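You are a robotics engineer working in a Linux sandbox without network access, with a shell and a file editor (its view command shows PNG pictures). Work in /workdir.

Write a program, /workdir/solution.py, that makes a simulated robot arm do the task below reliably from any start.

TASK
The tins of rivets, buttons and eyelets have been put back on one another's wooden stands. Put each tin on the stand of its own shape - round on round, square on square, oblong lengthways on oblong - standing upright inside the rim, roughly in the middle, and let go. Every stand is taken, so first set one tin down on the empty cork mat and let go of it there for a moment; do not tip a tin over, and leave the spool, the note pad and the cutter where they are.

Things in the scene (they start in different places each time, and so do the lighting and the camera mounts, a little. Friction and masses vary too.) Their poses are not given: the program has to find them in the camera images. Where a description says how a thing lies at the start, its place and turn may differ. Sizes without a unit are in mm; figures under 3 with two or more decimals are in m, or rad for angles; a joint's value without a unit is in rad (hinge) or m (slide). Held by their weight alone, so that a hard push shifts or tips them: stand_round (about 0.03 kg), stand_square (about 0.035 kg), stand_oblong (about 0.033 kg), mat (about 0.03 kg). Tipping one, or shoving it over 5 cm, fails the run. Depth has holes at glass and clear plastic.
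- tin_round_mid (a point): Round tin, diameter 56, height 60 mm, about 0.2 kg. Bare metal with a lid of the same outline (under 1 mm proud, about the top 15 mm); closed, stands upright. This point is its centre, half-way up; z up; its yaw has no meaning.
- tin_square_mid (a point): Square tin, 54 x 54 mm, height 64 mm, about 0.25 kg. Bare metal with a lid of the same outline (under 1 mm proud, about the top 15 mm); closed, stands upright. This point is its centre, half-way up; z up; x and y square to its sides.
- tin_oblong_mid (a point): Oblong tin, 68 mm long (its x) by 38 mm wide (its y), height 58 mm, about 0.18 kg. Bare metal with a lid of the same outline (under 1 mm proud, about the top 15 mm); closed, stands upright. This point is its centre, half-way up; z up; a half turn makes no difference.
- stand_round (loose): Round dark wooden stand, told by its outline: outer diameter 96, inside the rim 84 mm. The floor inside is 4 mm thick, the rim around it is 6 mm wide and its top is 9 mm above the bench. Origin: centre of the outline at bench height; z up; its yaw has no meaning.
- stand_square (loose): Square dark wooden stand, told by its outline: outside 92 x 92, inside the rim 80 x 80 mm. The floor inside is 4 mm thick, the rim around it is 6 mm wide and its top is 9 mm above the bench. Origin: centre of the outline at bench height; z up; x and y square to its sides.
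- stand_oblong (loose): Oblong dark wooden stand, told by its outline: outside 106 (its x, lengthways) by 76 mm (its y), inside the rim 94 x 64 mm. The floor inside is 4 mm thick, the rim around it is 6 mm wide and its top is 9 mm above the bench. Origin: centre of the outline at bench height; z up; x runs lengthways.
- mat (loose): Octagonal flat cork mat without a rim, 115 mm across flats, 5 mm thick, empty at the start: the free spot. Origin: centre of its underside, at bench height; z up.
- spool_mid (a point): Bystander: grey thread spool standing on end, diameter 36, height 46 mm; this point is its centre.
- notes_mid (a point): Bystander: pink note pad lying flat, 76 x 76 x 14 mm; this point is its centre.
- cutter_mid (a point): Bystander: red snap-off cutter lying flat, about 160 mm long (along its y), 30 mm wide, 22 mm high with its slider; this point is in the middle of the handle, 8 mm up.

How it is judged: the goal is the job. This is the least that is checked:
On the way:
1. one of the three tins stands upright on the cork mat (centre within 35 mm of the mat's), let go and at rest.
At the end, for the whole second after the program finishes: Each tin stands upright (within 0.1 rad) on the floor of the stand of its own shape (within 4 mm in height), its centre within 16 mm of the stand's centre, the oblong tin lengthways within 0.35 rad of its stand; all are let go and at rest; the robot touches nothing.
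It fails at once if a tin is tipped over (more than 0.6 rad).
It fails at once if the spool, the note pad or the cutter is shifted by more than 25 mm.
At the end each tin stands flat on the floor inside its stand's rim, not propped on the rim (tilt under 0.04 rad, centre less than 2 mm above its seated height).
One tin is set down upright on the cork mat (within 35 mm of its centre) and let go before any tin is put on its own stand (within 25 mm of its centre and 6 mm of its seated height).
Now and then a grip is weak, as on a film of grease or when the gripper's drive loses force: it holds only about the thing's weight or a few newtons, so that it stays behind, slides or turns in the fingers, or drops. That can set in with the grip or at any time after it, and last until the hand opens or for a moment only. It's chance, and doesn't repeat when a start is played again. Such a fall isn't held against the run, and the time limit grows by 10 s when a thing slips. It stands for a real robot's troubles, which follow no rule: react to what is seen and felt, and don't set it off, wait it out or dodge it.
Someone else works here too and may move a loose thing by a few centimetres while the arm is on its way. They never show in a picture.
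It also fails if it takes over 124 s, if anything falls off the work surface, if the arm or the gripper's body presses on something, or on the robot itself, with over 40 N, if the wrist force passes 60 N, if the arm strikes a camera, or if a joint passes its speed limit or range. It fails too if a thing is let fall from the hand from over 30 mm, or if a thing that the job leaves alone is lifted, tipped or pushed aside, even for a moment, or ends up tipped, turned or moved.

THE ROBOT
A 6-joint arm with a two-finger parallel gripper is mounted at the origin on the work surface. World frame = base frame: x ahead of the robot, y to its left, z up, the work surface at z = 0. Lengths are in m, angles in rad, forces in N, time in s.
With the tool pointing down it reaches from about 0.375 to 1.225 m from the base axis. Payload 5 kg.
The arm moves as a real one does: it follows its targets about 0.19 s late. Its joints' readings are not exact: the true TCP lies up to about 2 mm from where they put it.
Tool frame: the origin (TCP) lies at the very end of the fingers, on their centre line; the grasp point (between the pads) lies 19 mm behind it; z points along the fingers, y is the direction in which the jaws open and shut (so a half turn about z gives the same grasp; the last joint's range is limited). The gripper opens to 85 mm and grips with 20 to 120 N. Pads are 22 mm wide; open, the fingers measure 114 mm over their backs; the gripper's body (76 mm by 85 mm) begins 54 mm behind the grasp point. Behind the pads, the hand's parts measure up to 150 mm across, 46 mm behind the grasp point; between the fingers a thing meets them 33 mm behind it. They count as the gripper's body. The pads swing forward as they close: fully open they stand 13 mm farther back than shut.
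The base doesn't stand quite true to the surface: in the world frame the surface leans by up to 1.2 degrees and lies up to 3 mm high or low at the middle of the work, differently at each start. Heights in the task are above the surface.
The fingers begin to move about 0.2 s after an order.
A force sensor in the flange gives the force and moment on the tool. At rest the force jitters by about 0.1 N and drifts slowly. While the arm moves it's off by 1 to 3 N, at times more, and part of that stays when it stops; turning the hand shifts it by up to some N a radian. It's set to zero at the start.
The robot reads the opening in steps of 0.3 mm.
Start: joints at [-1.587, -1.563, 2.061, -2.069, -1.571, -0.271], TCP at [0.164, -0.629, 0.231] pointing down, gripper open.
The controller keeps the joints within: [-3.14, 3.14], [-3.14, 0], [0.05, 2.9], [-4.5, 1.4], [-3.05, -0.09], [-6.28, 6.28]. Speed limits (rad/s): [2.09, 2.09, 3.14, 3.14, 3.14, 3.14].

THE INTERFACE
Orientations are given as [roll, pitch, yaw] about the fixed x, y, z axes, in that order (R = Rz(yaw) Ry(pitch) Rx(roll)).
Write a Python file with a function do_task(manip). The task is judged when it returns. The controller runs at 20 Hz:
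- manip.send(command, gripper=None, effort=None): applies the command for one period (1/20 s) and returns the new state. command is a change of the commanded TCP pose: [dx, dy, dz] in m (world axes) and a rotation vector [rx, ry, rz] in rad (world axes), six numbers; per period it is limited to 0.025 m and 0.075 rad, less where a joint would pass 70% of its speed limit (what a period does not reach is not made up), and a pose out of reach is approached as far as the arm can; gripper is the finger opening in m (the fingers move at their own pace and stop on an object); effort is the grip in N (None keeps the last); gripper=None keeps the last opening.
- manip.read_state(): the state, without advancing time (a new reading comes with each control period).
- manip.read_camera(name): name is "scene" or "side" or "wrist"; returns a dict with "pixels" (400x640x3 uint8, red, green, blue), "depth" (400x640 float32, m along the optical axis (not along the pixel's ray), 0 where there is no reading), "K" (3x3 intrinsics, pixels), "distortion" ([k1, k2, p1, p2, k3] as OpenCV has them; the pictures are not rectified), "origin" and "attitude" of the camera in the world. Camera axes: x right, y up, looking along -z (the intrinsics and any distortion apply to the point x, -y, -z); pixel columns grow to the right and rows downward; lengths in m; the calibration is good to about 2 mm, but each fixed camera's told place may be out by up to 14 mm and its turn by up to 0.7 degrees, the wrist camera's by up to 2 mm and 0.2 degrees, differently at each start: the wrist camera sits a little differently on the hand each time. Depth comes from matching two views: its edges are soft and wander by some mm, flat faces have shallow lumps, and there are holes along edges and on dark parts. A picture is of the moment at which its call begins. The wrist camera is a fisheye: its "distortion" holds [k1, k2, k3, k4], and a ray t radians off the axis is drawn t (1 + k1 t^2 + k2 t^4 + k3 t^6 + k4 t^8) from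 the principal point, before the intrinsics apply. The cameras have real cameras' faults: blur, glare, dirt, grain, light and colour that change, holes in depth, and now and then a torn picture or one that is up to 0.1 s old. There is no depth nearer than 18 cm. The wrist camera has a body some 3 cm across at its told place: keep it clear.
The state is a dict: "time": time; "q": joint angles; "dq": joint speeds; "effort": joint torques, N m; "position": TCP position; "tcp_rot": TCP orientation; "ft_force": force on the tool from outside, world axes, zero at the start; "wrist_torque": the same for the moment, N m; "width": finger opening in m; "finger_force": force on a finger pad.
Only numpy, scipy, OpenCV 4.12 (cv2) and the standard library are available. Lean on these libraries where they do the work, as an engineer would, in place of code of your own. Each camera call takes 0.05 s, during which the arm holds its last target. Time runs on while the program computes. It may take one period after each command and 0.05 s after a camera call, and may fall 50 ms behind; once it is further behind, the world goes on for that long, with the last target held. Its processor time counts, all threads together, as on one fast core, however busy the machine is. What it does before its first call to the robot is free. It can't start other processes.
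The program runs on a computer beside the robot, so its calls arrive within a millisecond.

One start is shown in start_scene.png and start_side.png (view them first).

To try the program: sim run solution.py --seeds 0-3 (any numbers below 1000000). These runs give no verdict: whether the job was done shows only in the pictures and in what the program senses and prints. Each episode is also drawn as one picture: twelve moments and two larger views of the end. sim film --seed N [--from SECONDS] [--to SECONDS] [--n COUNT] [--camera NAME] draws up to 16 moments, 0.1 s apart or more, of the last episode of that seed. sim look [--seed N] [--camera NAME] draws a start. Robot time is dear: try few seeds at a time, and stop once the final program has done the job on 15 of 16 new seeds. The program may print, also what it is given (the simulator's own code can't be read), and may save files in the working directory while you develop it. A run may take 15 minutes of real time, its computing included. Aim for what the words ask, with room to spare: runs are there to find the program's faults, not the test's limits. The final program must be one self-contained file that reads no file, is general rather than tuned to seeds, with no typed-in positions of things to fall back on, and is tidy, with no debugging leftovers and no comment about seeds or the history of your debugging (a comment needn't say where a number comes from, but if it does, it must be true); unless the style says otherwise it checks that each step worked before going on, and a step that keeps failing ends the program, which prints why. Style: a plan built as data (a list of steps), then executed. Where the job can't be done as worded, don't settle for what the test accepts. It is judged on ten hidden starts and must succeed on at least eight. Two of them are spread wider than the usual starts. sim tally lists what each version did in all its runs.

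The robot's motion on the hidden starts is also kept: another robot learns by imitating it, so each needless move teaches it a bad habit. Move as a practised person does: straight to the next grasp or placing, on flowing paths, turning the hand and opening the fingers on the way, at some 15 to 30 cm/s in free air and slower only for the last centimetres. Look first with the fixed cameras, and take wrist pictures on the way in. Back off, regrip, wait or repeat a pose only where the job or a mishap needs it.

View /workdir/start_scene.png

View /workdir/start_side.png

```bash
cd /workdir; ls -la; sim --help; nproc; python3 -c "import cv2,scipy,numpy;print(cv2.__version__,scipy.__version__,numpy.__version__)"; python3 -c "import matplotlib"
```

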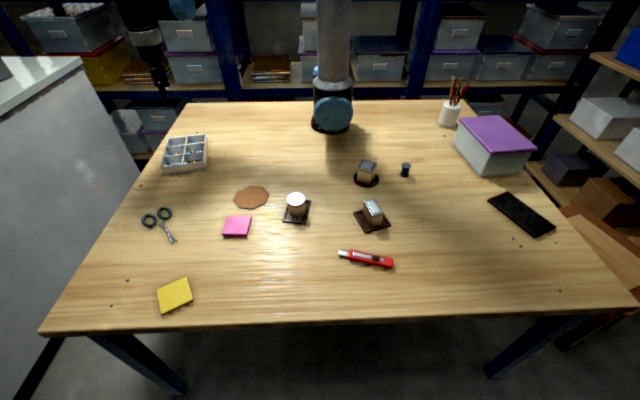

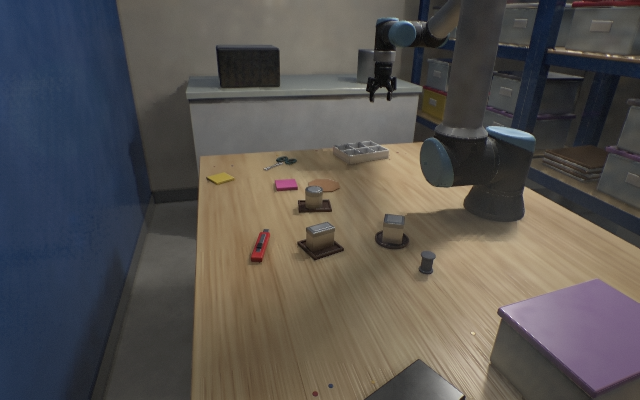

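```text
total 660
drwxr-xr-x  3 agent agent   4096 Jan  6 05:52 .
drwxr-xr-x 23 root  root    4096 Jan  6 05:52 ..
drwxr-xr-x  2 agent agent   4096 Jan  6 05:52 pics
-rw-r--r--  1 agent agent 346238 Jan  1  1970 start_scene.png
-rw-r--r--  1 agent agent 313725 Jan  1  1970 start_side.png
usage: sim [-h] {run,look,film,tally} ...

positional arguments:
  {run,look,film,tally}

options:
  -h, --help            show this help message and exit
4
4.12.0 1.16.1 2.3.5
Traceback (most recent call last):
  File "<string>", line 1, in <module>
    import matplotlib
ModuleNotFoundError: No module named 'matplotlib'
```

```bash
cd /workdir; for c in run look film tally; do sim $c --help; done; ls pics; sim look --seed 0 --camera wrist; sim look --seed 1;  sim look --seed 2; ls pics
```

```text
usage: sim run [-h] [--seeds SEEDS] [--film] program

positional arguments:
  program

options:
  -h, --help     show this help message and exit
  --seeds SEEDS
  --film
usage: sim look [-h] [--seed SEED] [--camera CAMERA]

options:
  -h, --help       show this help message and exit
  --seed SEED
  --camera CAMERA
usage: sim film [-h] [--seed SEED] [--from START] [--to STOP] [--n N]
                [--camera CAMERA]

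options:
  -h, --help       show this help message and exit
  --seed SEED
  --from START
  --to STOP
  --n N
  --camera CAMERA
usage: sim tally [-h] [program]

positional arguments:
  program

options:
  -h, --help  show this help message and exit
picture: /workdir/pics/look_1.png
picture: /workdir/pics/look_2.png
picture: /workdir/pics/look_3.png
look_1.png
look_2.png
look_3.png
```

View /workdir/pics/look_1.png

View /workdir/pics/look_2.png

View /workdir/pics/look_3.png

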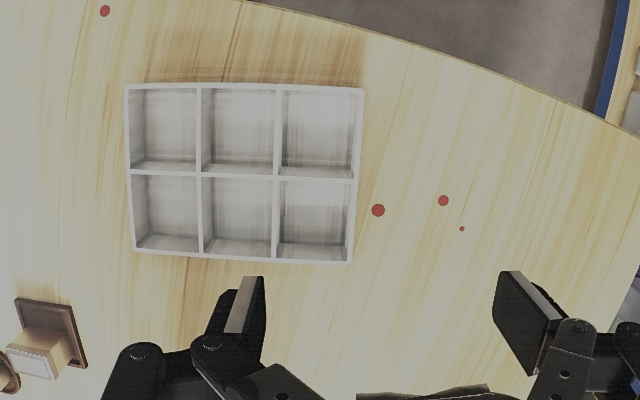

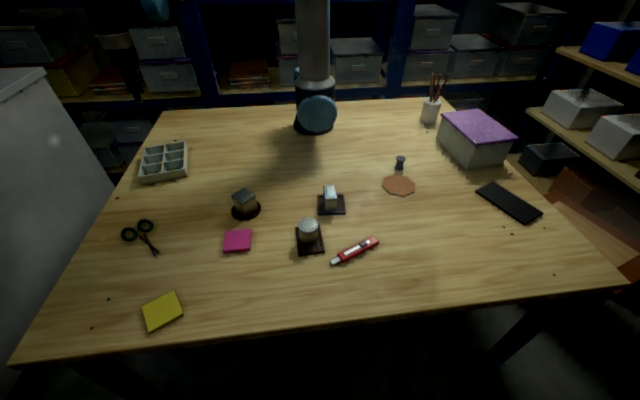

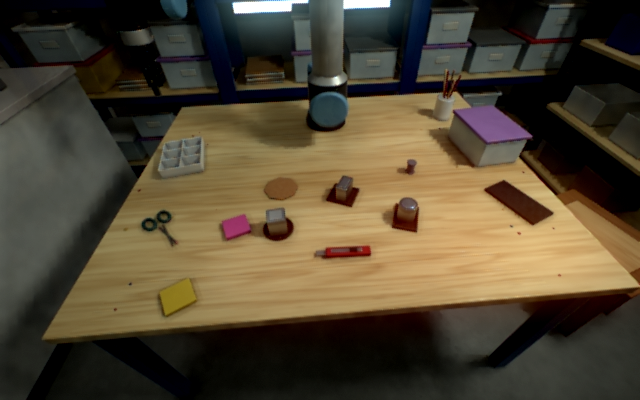

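```bash
cd /workdir; mkdir -p data; cat > dump.py <<'E'
import pickle, time, os, numpy as np
def do_task(manip):
    s=manip.read_state()
    fr=[]
    for i in range(2):
        for n in ("scene","side"):
            f=manip.read_camera(n); f['name']=n; fr.append(f)
    f=manip.read_camera('wrist'); f['name']='wrist'; fr.append(f)
    print(s)
    for f in fr[2:]: print(f['name'],{k:np.round(v,4).tolist() for k,v in f.items() if k not in('pixels','depth','name')})
    pickle.dump((s,fr),open('/workdir/data/st_%d.pkl'%time.time_ns(),'wb'))
E
sim run dump.py --seeds 0-11 2>&1 | head -60; ls data
```

```text
seed 0: ran (1.55 s)
  peaks (forces smoothed over 0.04 s; joint_speed as a share of its limit): {'wrist_N': 0.06, 'joint_speed': 0.0}
  printed:
    {'time': 0.0, 'q': array([-1.58700419, -1.56330222,  2.06120813, -2.06879845, -1.57080025,
           -0.27101135]), 'dq': array([ 0.00085903, -0.00080451, -0.00321347, -0.00145226, -0.00342855,
            0.00026591]), 'effort': array([-3.01460739e-01, -4.11648986e+01, -4.16844578e+01, -4.17907959e+00,
           -1.00152163e-02,  1.44357514e-02]), 'position': array([ 0.16382558, -0.62903131,  0.2313423 ]), 'tcp_rot': array([ 3.14156312e+00, -9.16560294e-05, -1.31599284e+00]), 'ft_force': array([0., 0., 0.]), 'wrist_torque': array([-4.95534687e-05, -6.97233136e-04,  4.21763575e-04]), 'finger_force': 0.0, 'width': 0.085362}
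    scene {'K': [[290.1, 0.0, 326.8833], [0.0, 290.1, 200.4667], [0.0, 0.0, 1.0]], 'distortion': [0.0, 0.0, 0.0, 0.0, 0.0], 'origin': [1.2485, -0.0977, 0.7147], 'attitude': [0.7999, -0.0212, 1.4777]}
    side {'K': [[385.0167, 0.0, 322.5444], [0.0, 385.1333, 201.2722], [0.0, 0.0, 1.0]], 'distortion': [0.0059, -0.0444, -0.0001, -0.0001, 0.03], 'origin': [0.8809, 0.9494, 0.5574], 'attitude': [1.1102, -0.0285, 2.8728]}
    wrist {'K': [[419.3, 0.0, 319.5], [0.0, 419.0, 199.5], [0.0, 0.0, 1.0]], 'distortion': [-0.012, 0.0, 0.0, 0.0], 'origin': [0.2034, -0.6964, 0.3747], 'attitude': [-0.299, -0.0008, -2.885]}
seed 1: ran (1.55 s)
  peaks (forces smoothed over 0.04 s; joint_speed as a share of its limit): {'wrist_N': 0.03, 'joint_speed': 0.0}
  printed:
    {'time': 0.0, 'q': array([-1.58699909, -1.5632974 ,  2.06120078, -2.0688036 , -1.57079906,
           -0.27099736]), 'dq': array([-0.00029289,  0.00091617, -0.00273139, -0.00016394,  0.0045958 ,
            0.00201134]), 'effort': array([ 8.00383712e-01, -4.21411369e+01, -4.13838486e+01, -4.14812823e+00,
            6.25683805e-02,  3.36358410e-02]), 'position': array([ 0.16382903, -0.62903635,  0.23134447]), 'tcp_rot': array([ 3.14156221e+00, -9.93687158e-05, -1.31600173e+00]), 'ft_force': array([0., 0., 0.]), 'wrist_torque': array([0.00808133, 0.00538724, 0.00304513]), 'finger_force': 0.0, 'width': 0.085362}
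    scene {'K': [[290.1, 0.0, 326.8833], [0.0, 290.1, 200.4667], [0.0, 0.0, 1.0]], 'distortion': [0.0, 0.0, 0.0, 0.0, 0.0], 'origin': [1.2659, -0.1104, 0.6573], 'attitude': [0.8393, -0.0062, 1.439]}
    side {'K': [[385.0167, 0.0, 322.5444], [0.0, 385.1333, 201.2722], [0.0, 0.0, 1.0]], 'distortion': [0.0059, -0.0444, -0.0001, -0.0001, 0.03], 'origin': [0.8894, 0.97, 0.5542], 'attitude': [1.1215, 0.0025, 2.8468]}
    wrist {'K': [[419.3, 0.0, 319.5], [0.0, 419.0, 199.5], [0.0, 0.0, 1.0]], 'distortion': [-0.012, 0.0, 0.0, 0.0], 'origin': [0.2034, -0.6964, 0.3747], 'attitude': [-0.299, -0.0008, -2.885]}
seed 2: ran (1.55 s)
  peaks (forces smoothed over 0.04 s; joint_speed as a share of its limit): {'wrist_N': 0.04, 'joint_speed': 0.0}
  printed:
    {'time': 0.0, 'q': array([-1.58699206, -1.56329722,  2.06120421, -2.06879892, -1.57080465,
           -0.27099309]), 'dq': array([-0.00112773, -0.00132471,  0.00180324,  0.0013106 ,  0.00184388,
           -0.00269734]), 'effort': array([-5.57449241e-01, -4.10334046e+01, -4.17480433e+01, -4.18560500e+00,
           -1.46142698e-02, -2.58795594e-02]), 'position': array([ 0.16383188, -0.6290319 ,  0.23134166]), 'tcp_rot': array([ 3.14155904e+00, -8.98806626e-05, -1.31599898e+00]), 'ft_force': array([0., 0., 0.]), 'wrist_torque': array([-0.00012406,  0.00117404,  0.00088534]), 'finger_force': 0.0, 'width': 0.085362}
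    scene {'K': [[290.1, 0.0, 326.8833], [0.0, 290.1, 200.4667], [0.0, 0.0, 1.0]], 'distortion': [0.0, 0.0, 0.0, 0.0, 0.0], 'origin': [1.262, -0.0853, 0.691], 'attitude': [0.8024, -0.0028, 1.4905]}
    side {'K': [[385.0167, 0.0, 322.5444], [0.0, 385.1333, 201.2722], [0.0, 0.0, 1.0]], 'distortion': [0.0059, -0.0444, -0.0001, -0.0001, 0.03], 'origin': [0.8774, 0.9691, 0.5983], 'attitude': [1.0803, -0.0024, 2.8845]}
    wrist {'K': [[419.3, 0.0, 319.5], [0.0, 419.0, 199.5], [0.0, 0.0, 1.0]], 'distortion': [-0.012, 0.0, 0.0, 0.0], 'origin': [0.2034, -0.6964, 0.3747], 'attitude': [-0.299, -0.0008, -2.885]}
seed 3: ran (1.55 s)
  peaks (forces smoothed over 0.04 s; joint_speed as a share of its limit): {'wrist_N': 0.04, 'joint_speed': 0.0}
  printed:
    {'time': 0.0, 'q': array([-1.58699717, -1.56329817,  2.06119891, -2.06879952, -1.57079196,
           -0.2710001 ]), 'dq': array([-1.47331497e-03,  1.63565916e-03,  5.30211800e-04,  1.51290151e-03,
            5.85827254e-05, -1.76099191e-03]), 'effort': array([-1.02002952e+00, -4.16671736e+01, -4.15768333e+01, -4.12895379e+00,
           -3.14765342e-02, -5.14665899e-03]), 'position': array([ 0.1638323 , -0.6290359 ,  0.23134562]), 'tcp_rot': array([ 3.14156943e+00, -9.98831754e-05, -1.31599707e+00]), 'ft_force': array([0., 0., 0.]), 'wrist_torque': array([-0.00636198,  0.00099646,  0.0048499 ]), 'finger_force': 0.0, 'width': 0.085362}
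    scene {'K': [[290.1, 0.0, 326.8833], [0.0, 290.1, 200.4667], [0.0, 0.0, 1.0]], 'distortion': [0.0, 0.0, 0.0, 0.0, 0.0], 'origin': [1.253, -0.0948, 0.7034], 'attitude': [0.7806, 0.0003, 1.4784]}
    side {'K': [[385.0167, 0.0, 322.5444], [0.0, 385.1333, 201.2722], [0.0, 0.0, 1.0]], 'distortion': [0.0059, -0.0444, -0.0001, -0.0001, 0.03], 'origin': [0.8492, 0.9838, 0.5572], 'attitude': [1.1406, 0.014, 2.8727]}
    wrist {'K': [[419.3, 0.0, 319.5], [0.0, 419.0, 199.5], [0.0, 0.0, 1.0]], 'distortion': [-0.012, 0.0, 0.0, 0.0], 'origin': [0.2034, -0.6964, 0.3747], 'attitude': [-0.299, -0.0008, -2.885]}
seed 4: ran (1.55 s)
  peaks (forces smoothed over 0.04 s; joint_speed as a share of its limit): {'wrist_N': 0.03, 'joint_speed': 0.0}
  printed:
    {'time': 0.0, 'q': array([-1.58699781, -1.56329717,  2.06120277, -2.06879529, -1.57079782,
           -0.27100054]), 'dq': array([-0.00082044,  0.00082914, -0.0015235 , -0.00112198, -0.00209562,
            0.0005882 ]), 'effort': array([ 6.59121737e-01, -4.23792105e+01, -4.13611877e+01, -4.13542890e+00,
           -1.60458333e-02, -1.97393867e-02]), 'position': array([ 0.16383025, -0.62903263,  0.23134209]), 'tcp_rot': array([ 3.14156622e+00, -8.95582885e-05, -1.31599727e+00]), 'ft_force': array([0., 0., 0.]), 'wrist_torque': array([ 0.00112857, -0.00211079,  0.00987748]), 'finger_force': 0.0, 'width': 0.085362}
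    scene {'K': [[290.1, 0.0, 326.8833], [0.0, 290.1, 200.4667], [0.0, 0.0, 1.0]], 'distortion': [0.0, 0.0, 0.0, 0.0, 0.0], 'origin': [1.2709, -0.0658, 0.6948], 'attitude': [0.8466, 0.0149, 1.474]}
    side {'K': [[385.0167, 0.0, 322.5444], [0.0, 385.1333, 201.2722], [0.0, 0.0, 1.0]], 'distortion': [0.0059, -0.0444, -0.0001, -0.0001, 0.03], 'origin': [0.9019, 0.9403, 0.5708], 'attitude': [1.1156, -0.0226, 2.8293]}
    wrist {'K': [[419.3, 0.0, 319.5], [0.0, 419.0, 199.5], [0.0, 0.0, 1.0]], 'distortion': [-0.012, 0.0, 0.0, 0.0], 'origin': [0.2034, -0.6964, 0.3747], 'attitude': [-0.299, -0.0008, -2.885]}
seed 5: ran (1.55 s)
  peaks (forces smoothed over 0.04 s; joint_speed as a share of its limit): {'wrist_N': 0.02, 'joint_speed': 0.0}
  printed:
    {'time': 0.0, 'q': array([-1.58699672, -1.56330271,  2.06120139, -2.06880756, -1.57079666,
           -0.27100718]), 'dq': array([ 6.40799707e-04,  3.09521168e-03, -1.93798062e-03, -2.05078481e-03,
           -3.90129124e-04,  1.09903299e-05]), 'effort': array([-5.02973245e-01, -4.08832385e+01, -4.18627222e+01, -4.16119449e+00,
           -4.84263472e-02,  1.69060380e-02]), 'position': array([ 0.16383121, -0.62903651,  0.23134789]), 'tcp_rot': array([ 3.14156220e+00, -1.08359935e-04, -1.31598954e+00]), 'ft_force': array([0., 0., 0.]), 'wrist_torque': array([-0.009506  , -0.00334336, -0.00081099]), 'finger_force': 0.0, 'width': 0.085362}
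    scene {'K': [[290.1, 0.0, 326.8833], [0.0, 290.1, 200.4667], [0.0, 0.0, 1.0]], 'distortion': [0.0, 0.0, 0.0, 0.0, 0.0], 'origin': [1.2588, -0.1096, 0.6946], 'attitude': [0.808, -0.0274, 1.4853]}
    side {'K': [[385.0167, 0.0, 322.5444], [0.0, 385.1333, 201.2722], [0.0, 0.0, 1.0]], 'distortion': [0.0059, -0.0444, -0.0001, -0.0001, 0.03], 'origin': [0.8583, 0.9561, 0.5848], 'attitude': [1.1061, 0.0185, 2.862]}
    wrist {'K': [[419.3, 0.0, 319.5], [0.0, 419.0, 199.5], [0.0, 0.0, 1.0]], 'distortion': [-0.012, 0.0, 0.0, 0.0], 'origin': [0.2034, -0.6964, 0.3747], 'attitude': [-0.299, -0.0008, -2.885]}
st_1799214803760110767.pkl
st_1799214803797789316.pkl
st_1799214803865475966.pkl
st_1799214804218434657.pkl
st_1799214810982699858.pkl
st_1799214810983531713.pkl
st_1799214811013886712.pkl
st_1799214811117233717.pkl
st_1799214817713508159.pkl
st_1799214817719986648.pkl
st_1799214817761568266.pkl
st_1799214817837439859.pkl
```

```bash
cd /workdir; cat > v1.py <<'E'
import pickle,glob,numpy as np,cv2
from scipy.spatial.transform import Rotation as Ro
def cloud(f):
    u,v=np.meshgrid(np.arange(640.),np.arange(400.))
    p=np.stack([u,v],-1).reshape(-1,1,2)
    n=cv2.undistortPoints(p,np.array(f['K']),np.array(f['distortion'])).reshape(400,640,2)
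    d=f['depth']
    P=np.stack([n[...,0]*d,-n[...,1]*d,-d],-1)
    return P@Ro.from_euler('xyz',f['attitude']).as_matrix().T+f['origin']
rows=[]
for k,fn in enumerate(sorted(glob.glob('data/st_*'))):
    s,fr=pickle.load(open(fn,'rb'))
    row=[]
    for f in fr[:2]:
        P=cloud(f); ok=(f['depth']>0)
        m=ok&(P[...,0]>.3)&(P[...,0]<.9)&(abs(P[...,1])<.45)&(abs(P[...,2])<.04)
        Q=P[m]; A=np.c_[Q[:,:2]-[.6,0],np.ones(len(Q))]; w=np.ones(len(Q),bool)
        for i in range(6):
            c=np.linalg.lstsq(A[w],Q[w,2],rcond=None)[0]; r=Q[:,2]-A@c; w=abs(r)<2.5*1.48*np.median(abs(r))
        print(k,f['name'],np.round(f['origin'],3),c.round(4),r[w].std().round(4),ok[m].mean())
        h=P[...,2]-(P[...,0]-.6)*c[0]-P[...,1]*c[1]-c[2]
        im=cv2.applyColorMap(np.clip((h+.01)/.09*255,0,255).astype(np.uint8),cv2.COLORMAP_TURBO); im[~ok]=0
        sl=(slice(140,290),slice(200,460))
        row+= [cv2.resize(x[sl],None,fx=3,fy=3,interpolation=cv2.INTER_NEAREST) for x in (f['pixels'][...,::-1],im)]
    cv2.imwrite('pics/h%d.png'%k,np.vstack([np.hstack(row[:2]),np.hstack(row[2:])]))
    rows.append(np.hstack([fr[0]['pixels'][100:330,100:560,::-1],fr[1]['pixels'][130:360,180:500,::-1]]))
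cv2.imwrite('pics/all.png',np.hstack([np.vstack(rows[:6]),np.vstack(rows[6:])]))
E
python3 v1.py
```

View /workdir/pics/all.png

View /workdir/pics/h0.png

```text
0 scene [ 1.249 -0.098  0.715] [-0.0102  0.0191  0.0189] 0.0023 1.0
0 side [0.881 0.949 0.557] [-0.0132  0.0163 -0.0031] 0.0024 1.0
1 scene [ 1.266 -0.11   0.657] [-0.0164  0.0032 -0.0042] 0.0023 1.0
1 side [0.889 0.97  0.554] [-0.0246 -0.0039  0.0004] 0.0024 1.0
2 scene [ 1.262 -0.085  0.691] [ 0.0019  0.0237 -0.0095] 0.0024 1.0
2 side [0.877 0.969 0.598] [ 0.011   0.018  -0.0103] 0.0026 1.0
3 scene [ 1.253 -0.095  0.703] [ 0.023   0.0013 -0.0116] 0.0024 1.0
3 side [0.849 0.984 0.557] [ 0.0216 -0.0064  0.0097] 0.0024 1.0
4 scene [ 1.259 -0.11   0.695] [-0.0064  0.0107  0.0051] 0.0023 1.0
4 side [0.858 0.956 0.585] [ 0.0007  0.0234 -0.0053] 0.0026 1.0
5 scene [ 1.271 -0.066  0.695] [-0.0211 -0.0048  0.0181] 0.0024 1.0
5 side [0.902 0.94  0.571] [-0.0193  0.0007 -0.0046] 0.0026 1.0
6 scene [ 1.232 -0.11   0.676] [0.0023 0.02   0.0098] 0.0023 1.0
6 side [0.856 0.947 0.588] [0.0078 0.0176 0.0027] 0.0025 1.0
7 scene [ 1.262 -0.093  0.697] [-0.0103  0.0054  0.0017] 0.0023 1.0
7 side [0.886 0.963 0.565] [-0.0067  0.0025  0.0014] 0.0025 1.0
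8 scene [ 1.289 -0.085  0.664] [-0.0013 -0.0089 -0.0013] 0.0023 1.0
8 side [0.896 0.954 0.585] [-0.0115 -0.0088  0.0059] 0.0025 1.0
9 scene [ 1.236 -0.067  0.695] [ 0.0022 -0.0095 -0.0015] 0.0024 1.0
9 side [0.886 0.957 0.588] [ 0.0088 -0.0043  0.0057] 0.0024 1.0
10 scene [ 1.26  -0.074  0.673] [-0.0097  0.0014  0.0017] 0.0023 1.0
10 side [0.9   0.979 0.552] [-0.0196  0.0013 -0.0207] 0.0025 1.0
11 scene [ 1.261 -0.083  0.687] [-0.0083  0.0143  0.0002] 0.0024 1.0
11 side [0.903 0.978 0.592] [-0.0194  0.0143 -0.0024] 0.0026 1.0
```

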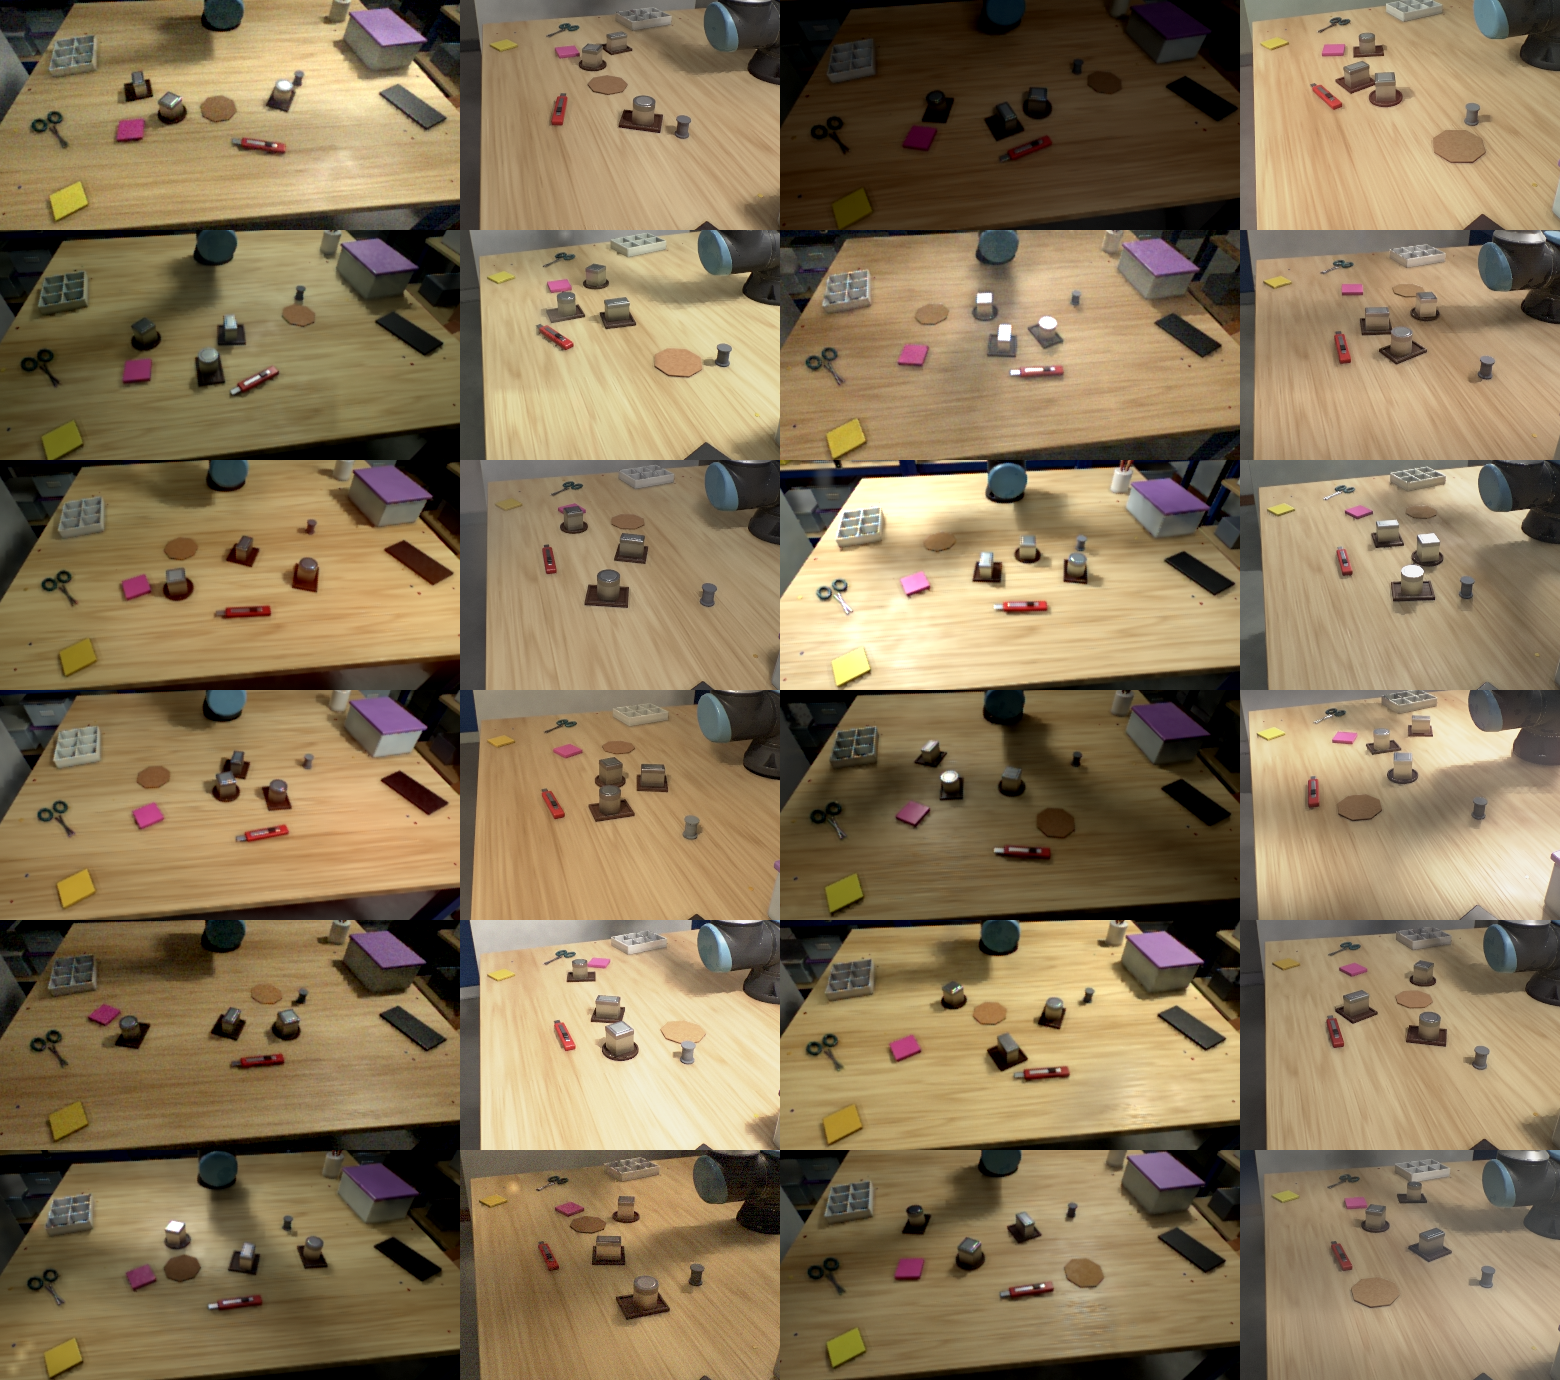

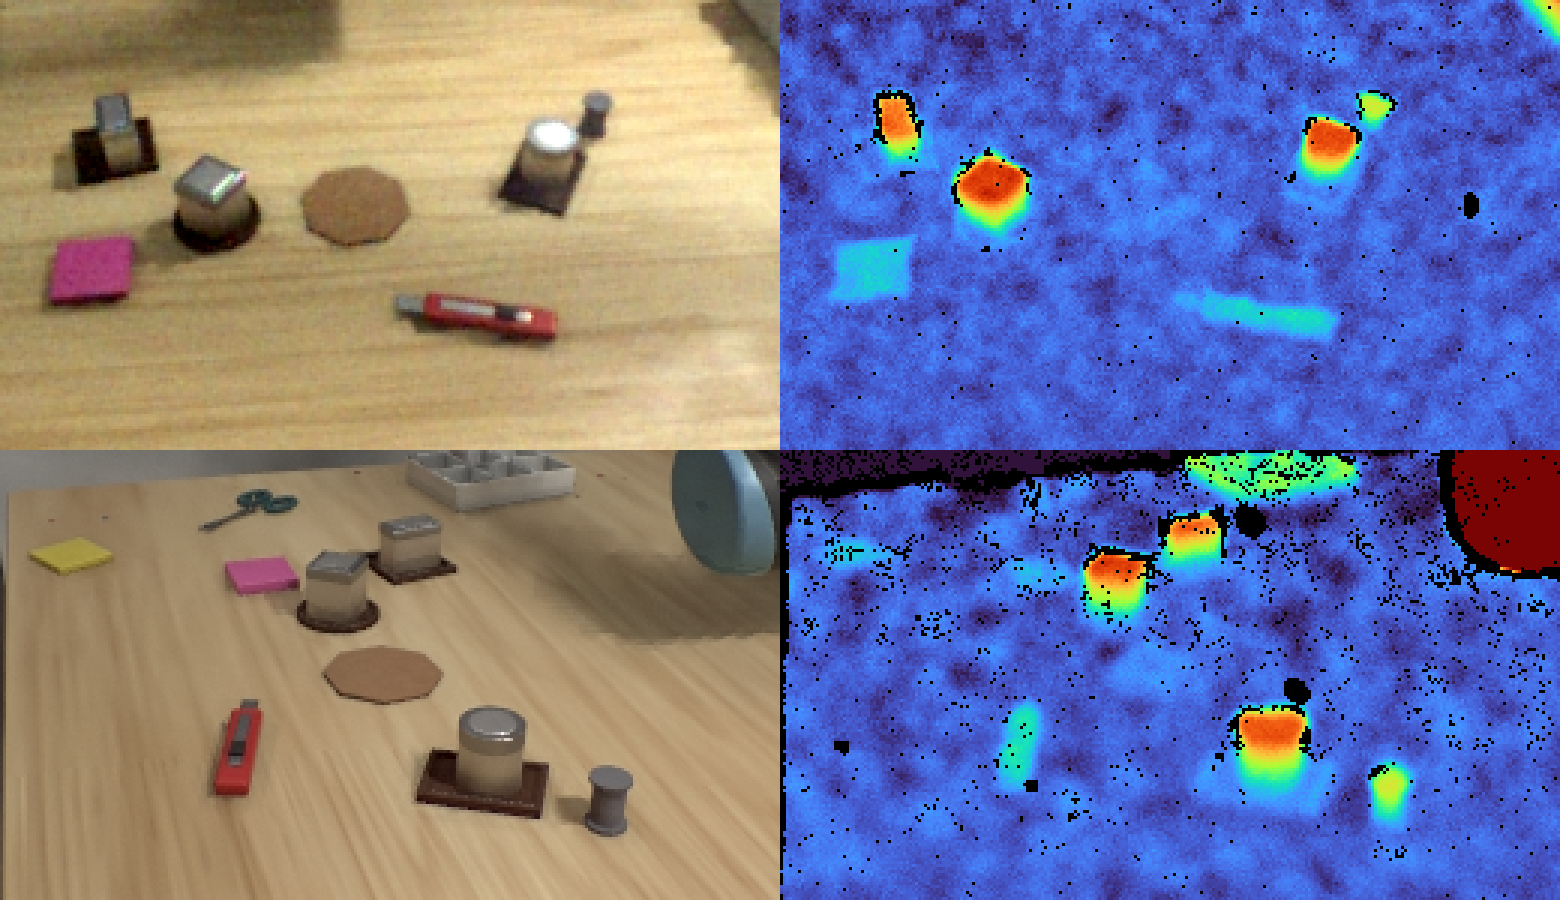

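```bash
cd /workdir; cat > probe.py <<'E'
import pickle,time,numpy as np,cv2
from scipy.spatial.transform import Rotation as Ro
def cloud(f):
    u,v=np.meshgrid(np.arange(640.),np.arange(400.)); K=f['K']; d=f['depth']
    P=np.stack([(u-K[0][2])/K[0][0]*d,-(v-K[1][2])/K[1][1]*d,-d],-1)
    return P@Ro.from_euler('xyz',f['attitude']).as_matrix().T+f['origin']
def cloudw(f):
    u,v=np.meshgrid(np.arange(0,640.,2),np.arange(0,400.,2)); d=f['depth'][::2,::2]
    n=cv2.fisheye.undistortPoints(np.stack([u,v],-1).reshape(-1,1,2),np.array(f['K']),np.array(f['distortion'])).reshape(200,320,2)
    P=np.stack([n[...,0]*d,-n[...,1]*d,-d],-1)
    return (P@Ro.from_euler('xyz',f['attitude']).as_matrix().T+f['origin'])[d>0]
def do_task(m):
    log=[];fr=[]
    def cam(n):
        s=m.read_state(); f=m.read_camera(n); f['name']=n; f['s']=s; fr.append(f); return f
    f=cam('scene');cam('side'); P=cloud(f); ok=f['depth']>0
    k=ok&(P[...,0]>.3)&(P[...,0]<.9)&(abs(P[...,1])<.42)
    Q=P[k&(abs(P[...,2])<.04)]; A=np.c_[Q[:,:2],np.ones(len(Q))]; w=np.ones(len(Q),bool)
    for i in range(5):
        c=np.linalg.lstsq(A[w],Q[w,2],rcond=None)[0]; r=Q[:,2]-A@c; w=abs(r)<.006
    h=P[...,2]-P[...,:2]@c[:2]-c[2]
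    n,L,st,_=cv2.connectedComponentsWithStats((k&(h>.054)&(h<.08)).astype(np.uint8))
    T=[P[L==i].mean(0) for i in range(1,n) if 60<st[i,4]<500]; T.sort(key=lambda p:p[1]); print(T)
    s=m.read_state(); S={'p':s['position'].copy(),'yaw':s['tcp_rot'][2]}
    def step(p,yaw,g=None,e=None):
        s=m.send(np.r_[p-S['p'],0,0,yaw-S['yaw']],g,e); S['p']=p;S['yaw']=yaw; s['cmd']=p.copy(); log.append(s); return s
    def go(p,yaw,t,pics=0):
        p0,y0=S['p'].copy(),S['yaw']; N=int(t*20)
        for i in range(1,N+1):
            a=i/N; a=a**3*(10-15*a+6*a*a); step(p0+a*(np.array(p)-p0),y0+a*(yaw-y0))
            if pics and i%pics==0: cam('wrist')
    def hold(n,g=None,e=None):
        for i in range(n): step(S['p'],S['yaw'],g,e)
    yaw=-1.3
    for j,t in enumerate(T[:3]):
        go([t[0],t[1],.19],yaw,3 if j==0 else 1.4,7); go([t[0],t[1],.095],yaw,1,5); hold(5); w=cam('wrist')
        W=cloudw(w); d=np.hypot(*(W[:,:2]-t[:2]).T); z0=np.median(W[(d>.07)&(d<.12),2]); top=W[(d<.06)&(W[:,2]>z0+.052)]
        (cx,cy),(a,b),ang=cv2.minAreaRect((top[:,:2]*1000).astype(np.float32)); print(z0,cx,cy,a,b,ang,np.median(top[:,2])-z0)
        yaw+=.4
    ang=np.radians(ang)+(0 if a>b else np.pi/2); yaw=(ang+np.pi/2+.5)%np.pi-np.pi/2-.5
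    x,y=cx/1000,cy/1000
    go([x,y,.095],yaw,1); go([x,y,z0+.027],yaw,1,5); hold(4); hold(25,0.,50); cam('wrist')
    go([x,y,z0+.13],yaw,1,5); hold(8); cam('wrist');cam('scene');cam('side'); go([x,y,z0+.035],yaw,1); 
    for i in range(30):
        s=step(S['p']-[0,0,.001],yaw)
        if s['ft_force'][2]>4: break
    hold(8); hold(15,.085); go([x,y,.13],yaw,1,5); hold(4)
    pickle.dump((log,fr),open('/workdir/data/pr_%d.pkl'%(f['origin'][2]*1e4),'wb'))
E
sim run probe.py --seeds 0,6,11; ls data pics
```

```text
seed 0: stopped at 18.36 s: the force at the wrist passed 60 N (18.36 s)
  peaks (forces smoothed over 0.04 s; joint_speed as a share of its limit): {'wrist_N': 61.5, 'joint_speed': 0.35}
  printed:
    [array([ 0.46620135, -0.31528179,  0.07232702]), array([ 0.58740631, -0.20057838,  0.079938  ]), array([0.54922519, 0.16666504, 0.08469038])]
    -5.510678609067787e-05 460.60443115234375 -316.24432373046875 71.61540222167969 43.99525451660156 14.109457969665527 0.06331621677087886
    0.0014935111439892679 580.0518798828125 -201.30477905273438 57.5117301940918 64.02204132080078 54.04556655883789 0.0692118732920504
    0.005449326511660066 539.9970703125 170.70147705078125 61.406105041503906 57.00665283203125 3.192049503326416 0.06535868692395039
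seed 6: stopped at 20.40 s: the program stopped with an error, or used up its computing time (20.4 s)
  peaks (forces smoothed over 0.04 s; joint_speed as a share of its limit): {'wrist_N': 59.45, 'joint_speed': 0.41}
  printed:
    Traceback (most recent call last):
      File "/workdir/probe.py", line 48, in do_task
        pickle.dump((log,fr),open('/workdir/data/pr_%d.pkl'%(f['origin'][2]*1e4),'wb'))
        ~~~~~~~~~~~^^^^^^^^^^^^^^^^^^^^^^^^^^^^^^^^^^^^^^^^^^^^^^^^^^^^^^^^^^^^^^^^^^^^
    OSError: [Errno 27] File too large
    [array([ 0.43100052, -0.07769399,  0.06790548]), array([ 0.61033059, -0.02386005,  0.06067886]), array([0.58182655, 0.1198113 , 0.06592364])]
    0.007264486685251981 419.6773376464844 -74.48884582519531 58.31132507324219 59.29087829589844 83.3216323852539 0.06939756212466958
    0.004816578308174155 598.0232543945312 -23.077970504760742 39.22589111328125 73.43351745605469 80.10103607177734 0.06333772570356579
    0.005570091155402468 569.5296020507812 120.74386596679688 63.3193359375 54.39231872558594 14.281959533691406 0.06529831550473476
seed 11: stopped at 18.32 s: the force at the wrist passed 60 N (18.32 s)
  peaks (forces smoothed over 0.04 s; joint_speed as a share of its limit): {'wrist_N': 60.88, 'joint_speed': 0.25}
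  printed:
    [array([ 0.33040245, -0.3011491 ,  0.06062737]), array([ 0.51090177, -0.21450335,  0.06218366]), array([ 0.5045958 , -0.01171286,  0.06485393])]
    -0.0005777473258231636 320.35028076171875 -292.5970764160156 40.002925872802734 73.5220947265625 65.1749267578125 0.06220501166449685
    0.0001593917024519942 505.216796875 -204.51817321777344 58.616302490234375 59.80890655517578 23.58798599243164 0.06406457732767368
    -0.0012669637715811283 503.09478759765625 1.9468345642089844 55.57185363769531 63.58964538574219 69.34583282470703 0.06812333345180145
seed 0 drawn, picture: /workdir/pics/film_15_0.png
seed 6 drawn, picture: /workdir/pics/film_15_6.png
seed 11 drawn, picture: /workdir/pics/film_15_11.png
3 run
data:
pr_6974.pkl
st_1799214803760110767.pkl
st_1799214803797789316.pkl
st_1799214803865475966.pkl
st_1799214804218434657.pkl
st_1799214810982699858.pkl
st_1799214810983531713.pkl
st_1799214811013886712.pkl
st_1799214811117233717.pkl
st_1799214817713508159.pkl
st_1799214817719986648.pkl
st_1799214817761568266.pkl
st_1799214817837439859.pkl

pics:
all.png
film_15_0.png
film_15_11.png
film_15_6.png
h0.png
h1.png
h10.png
h11.png
h2.png
h3.png
h4.png
h5.png
h6.png
h7.png
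h8.png
h9.png
look_1.png
look_2.png
look_3.png
```

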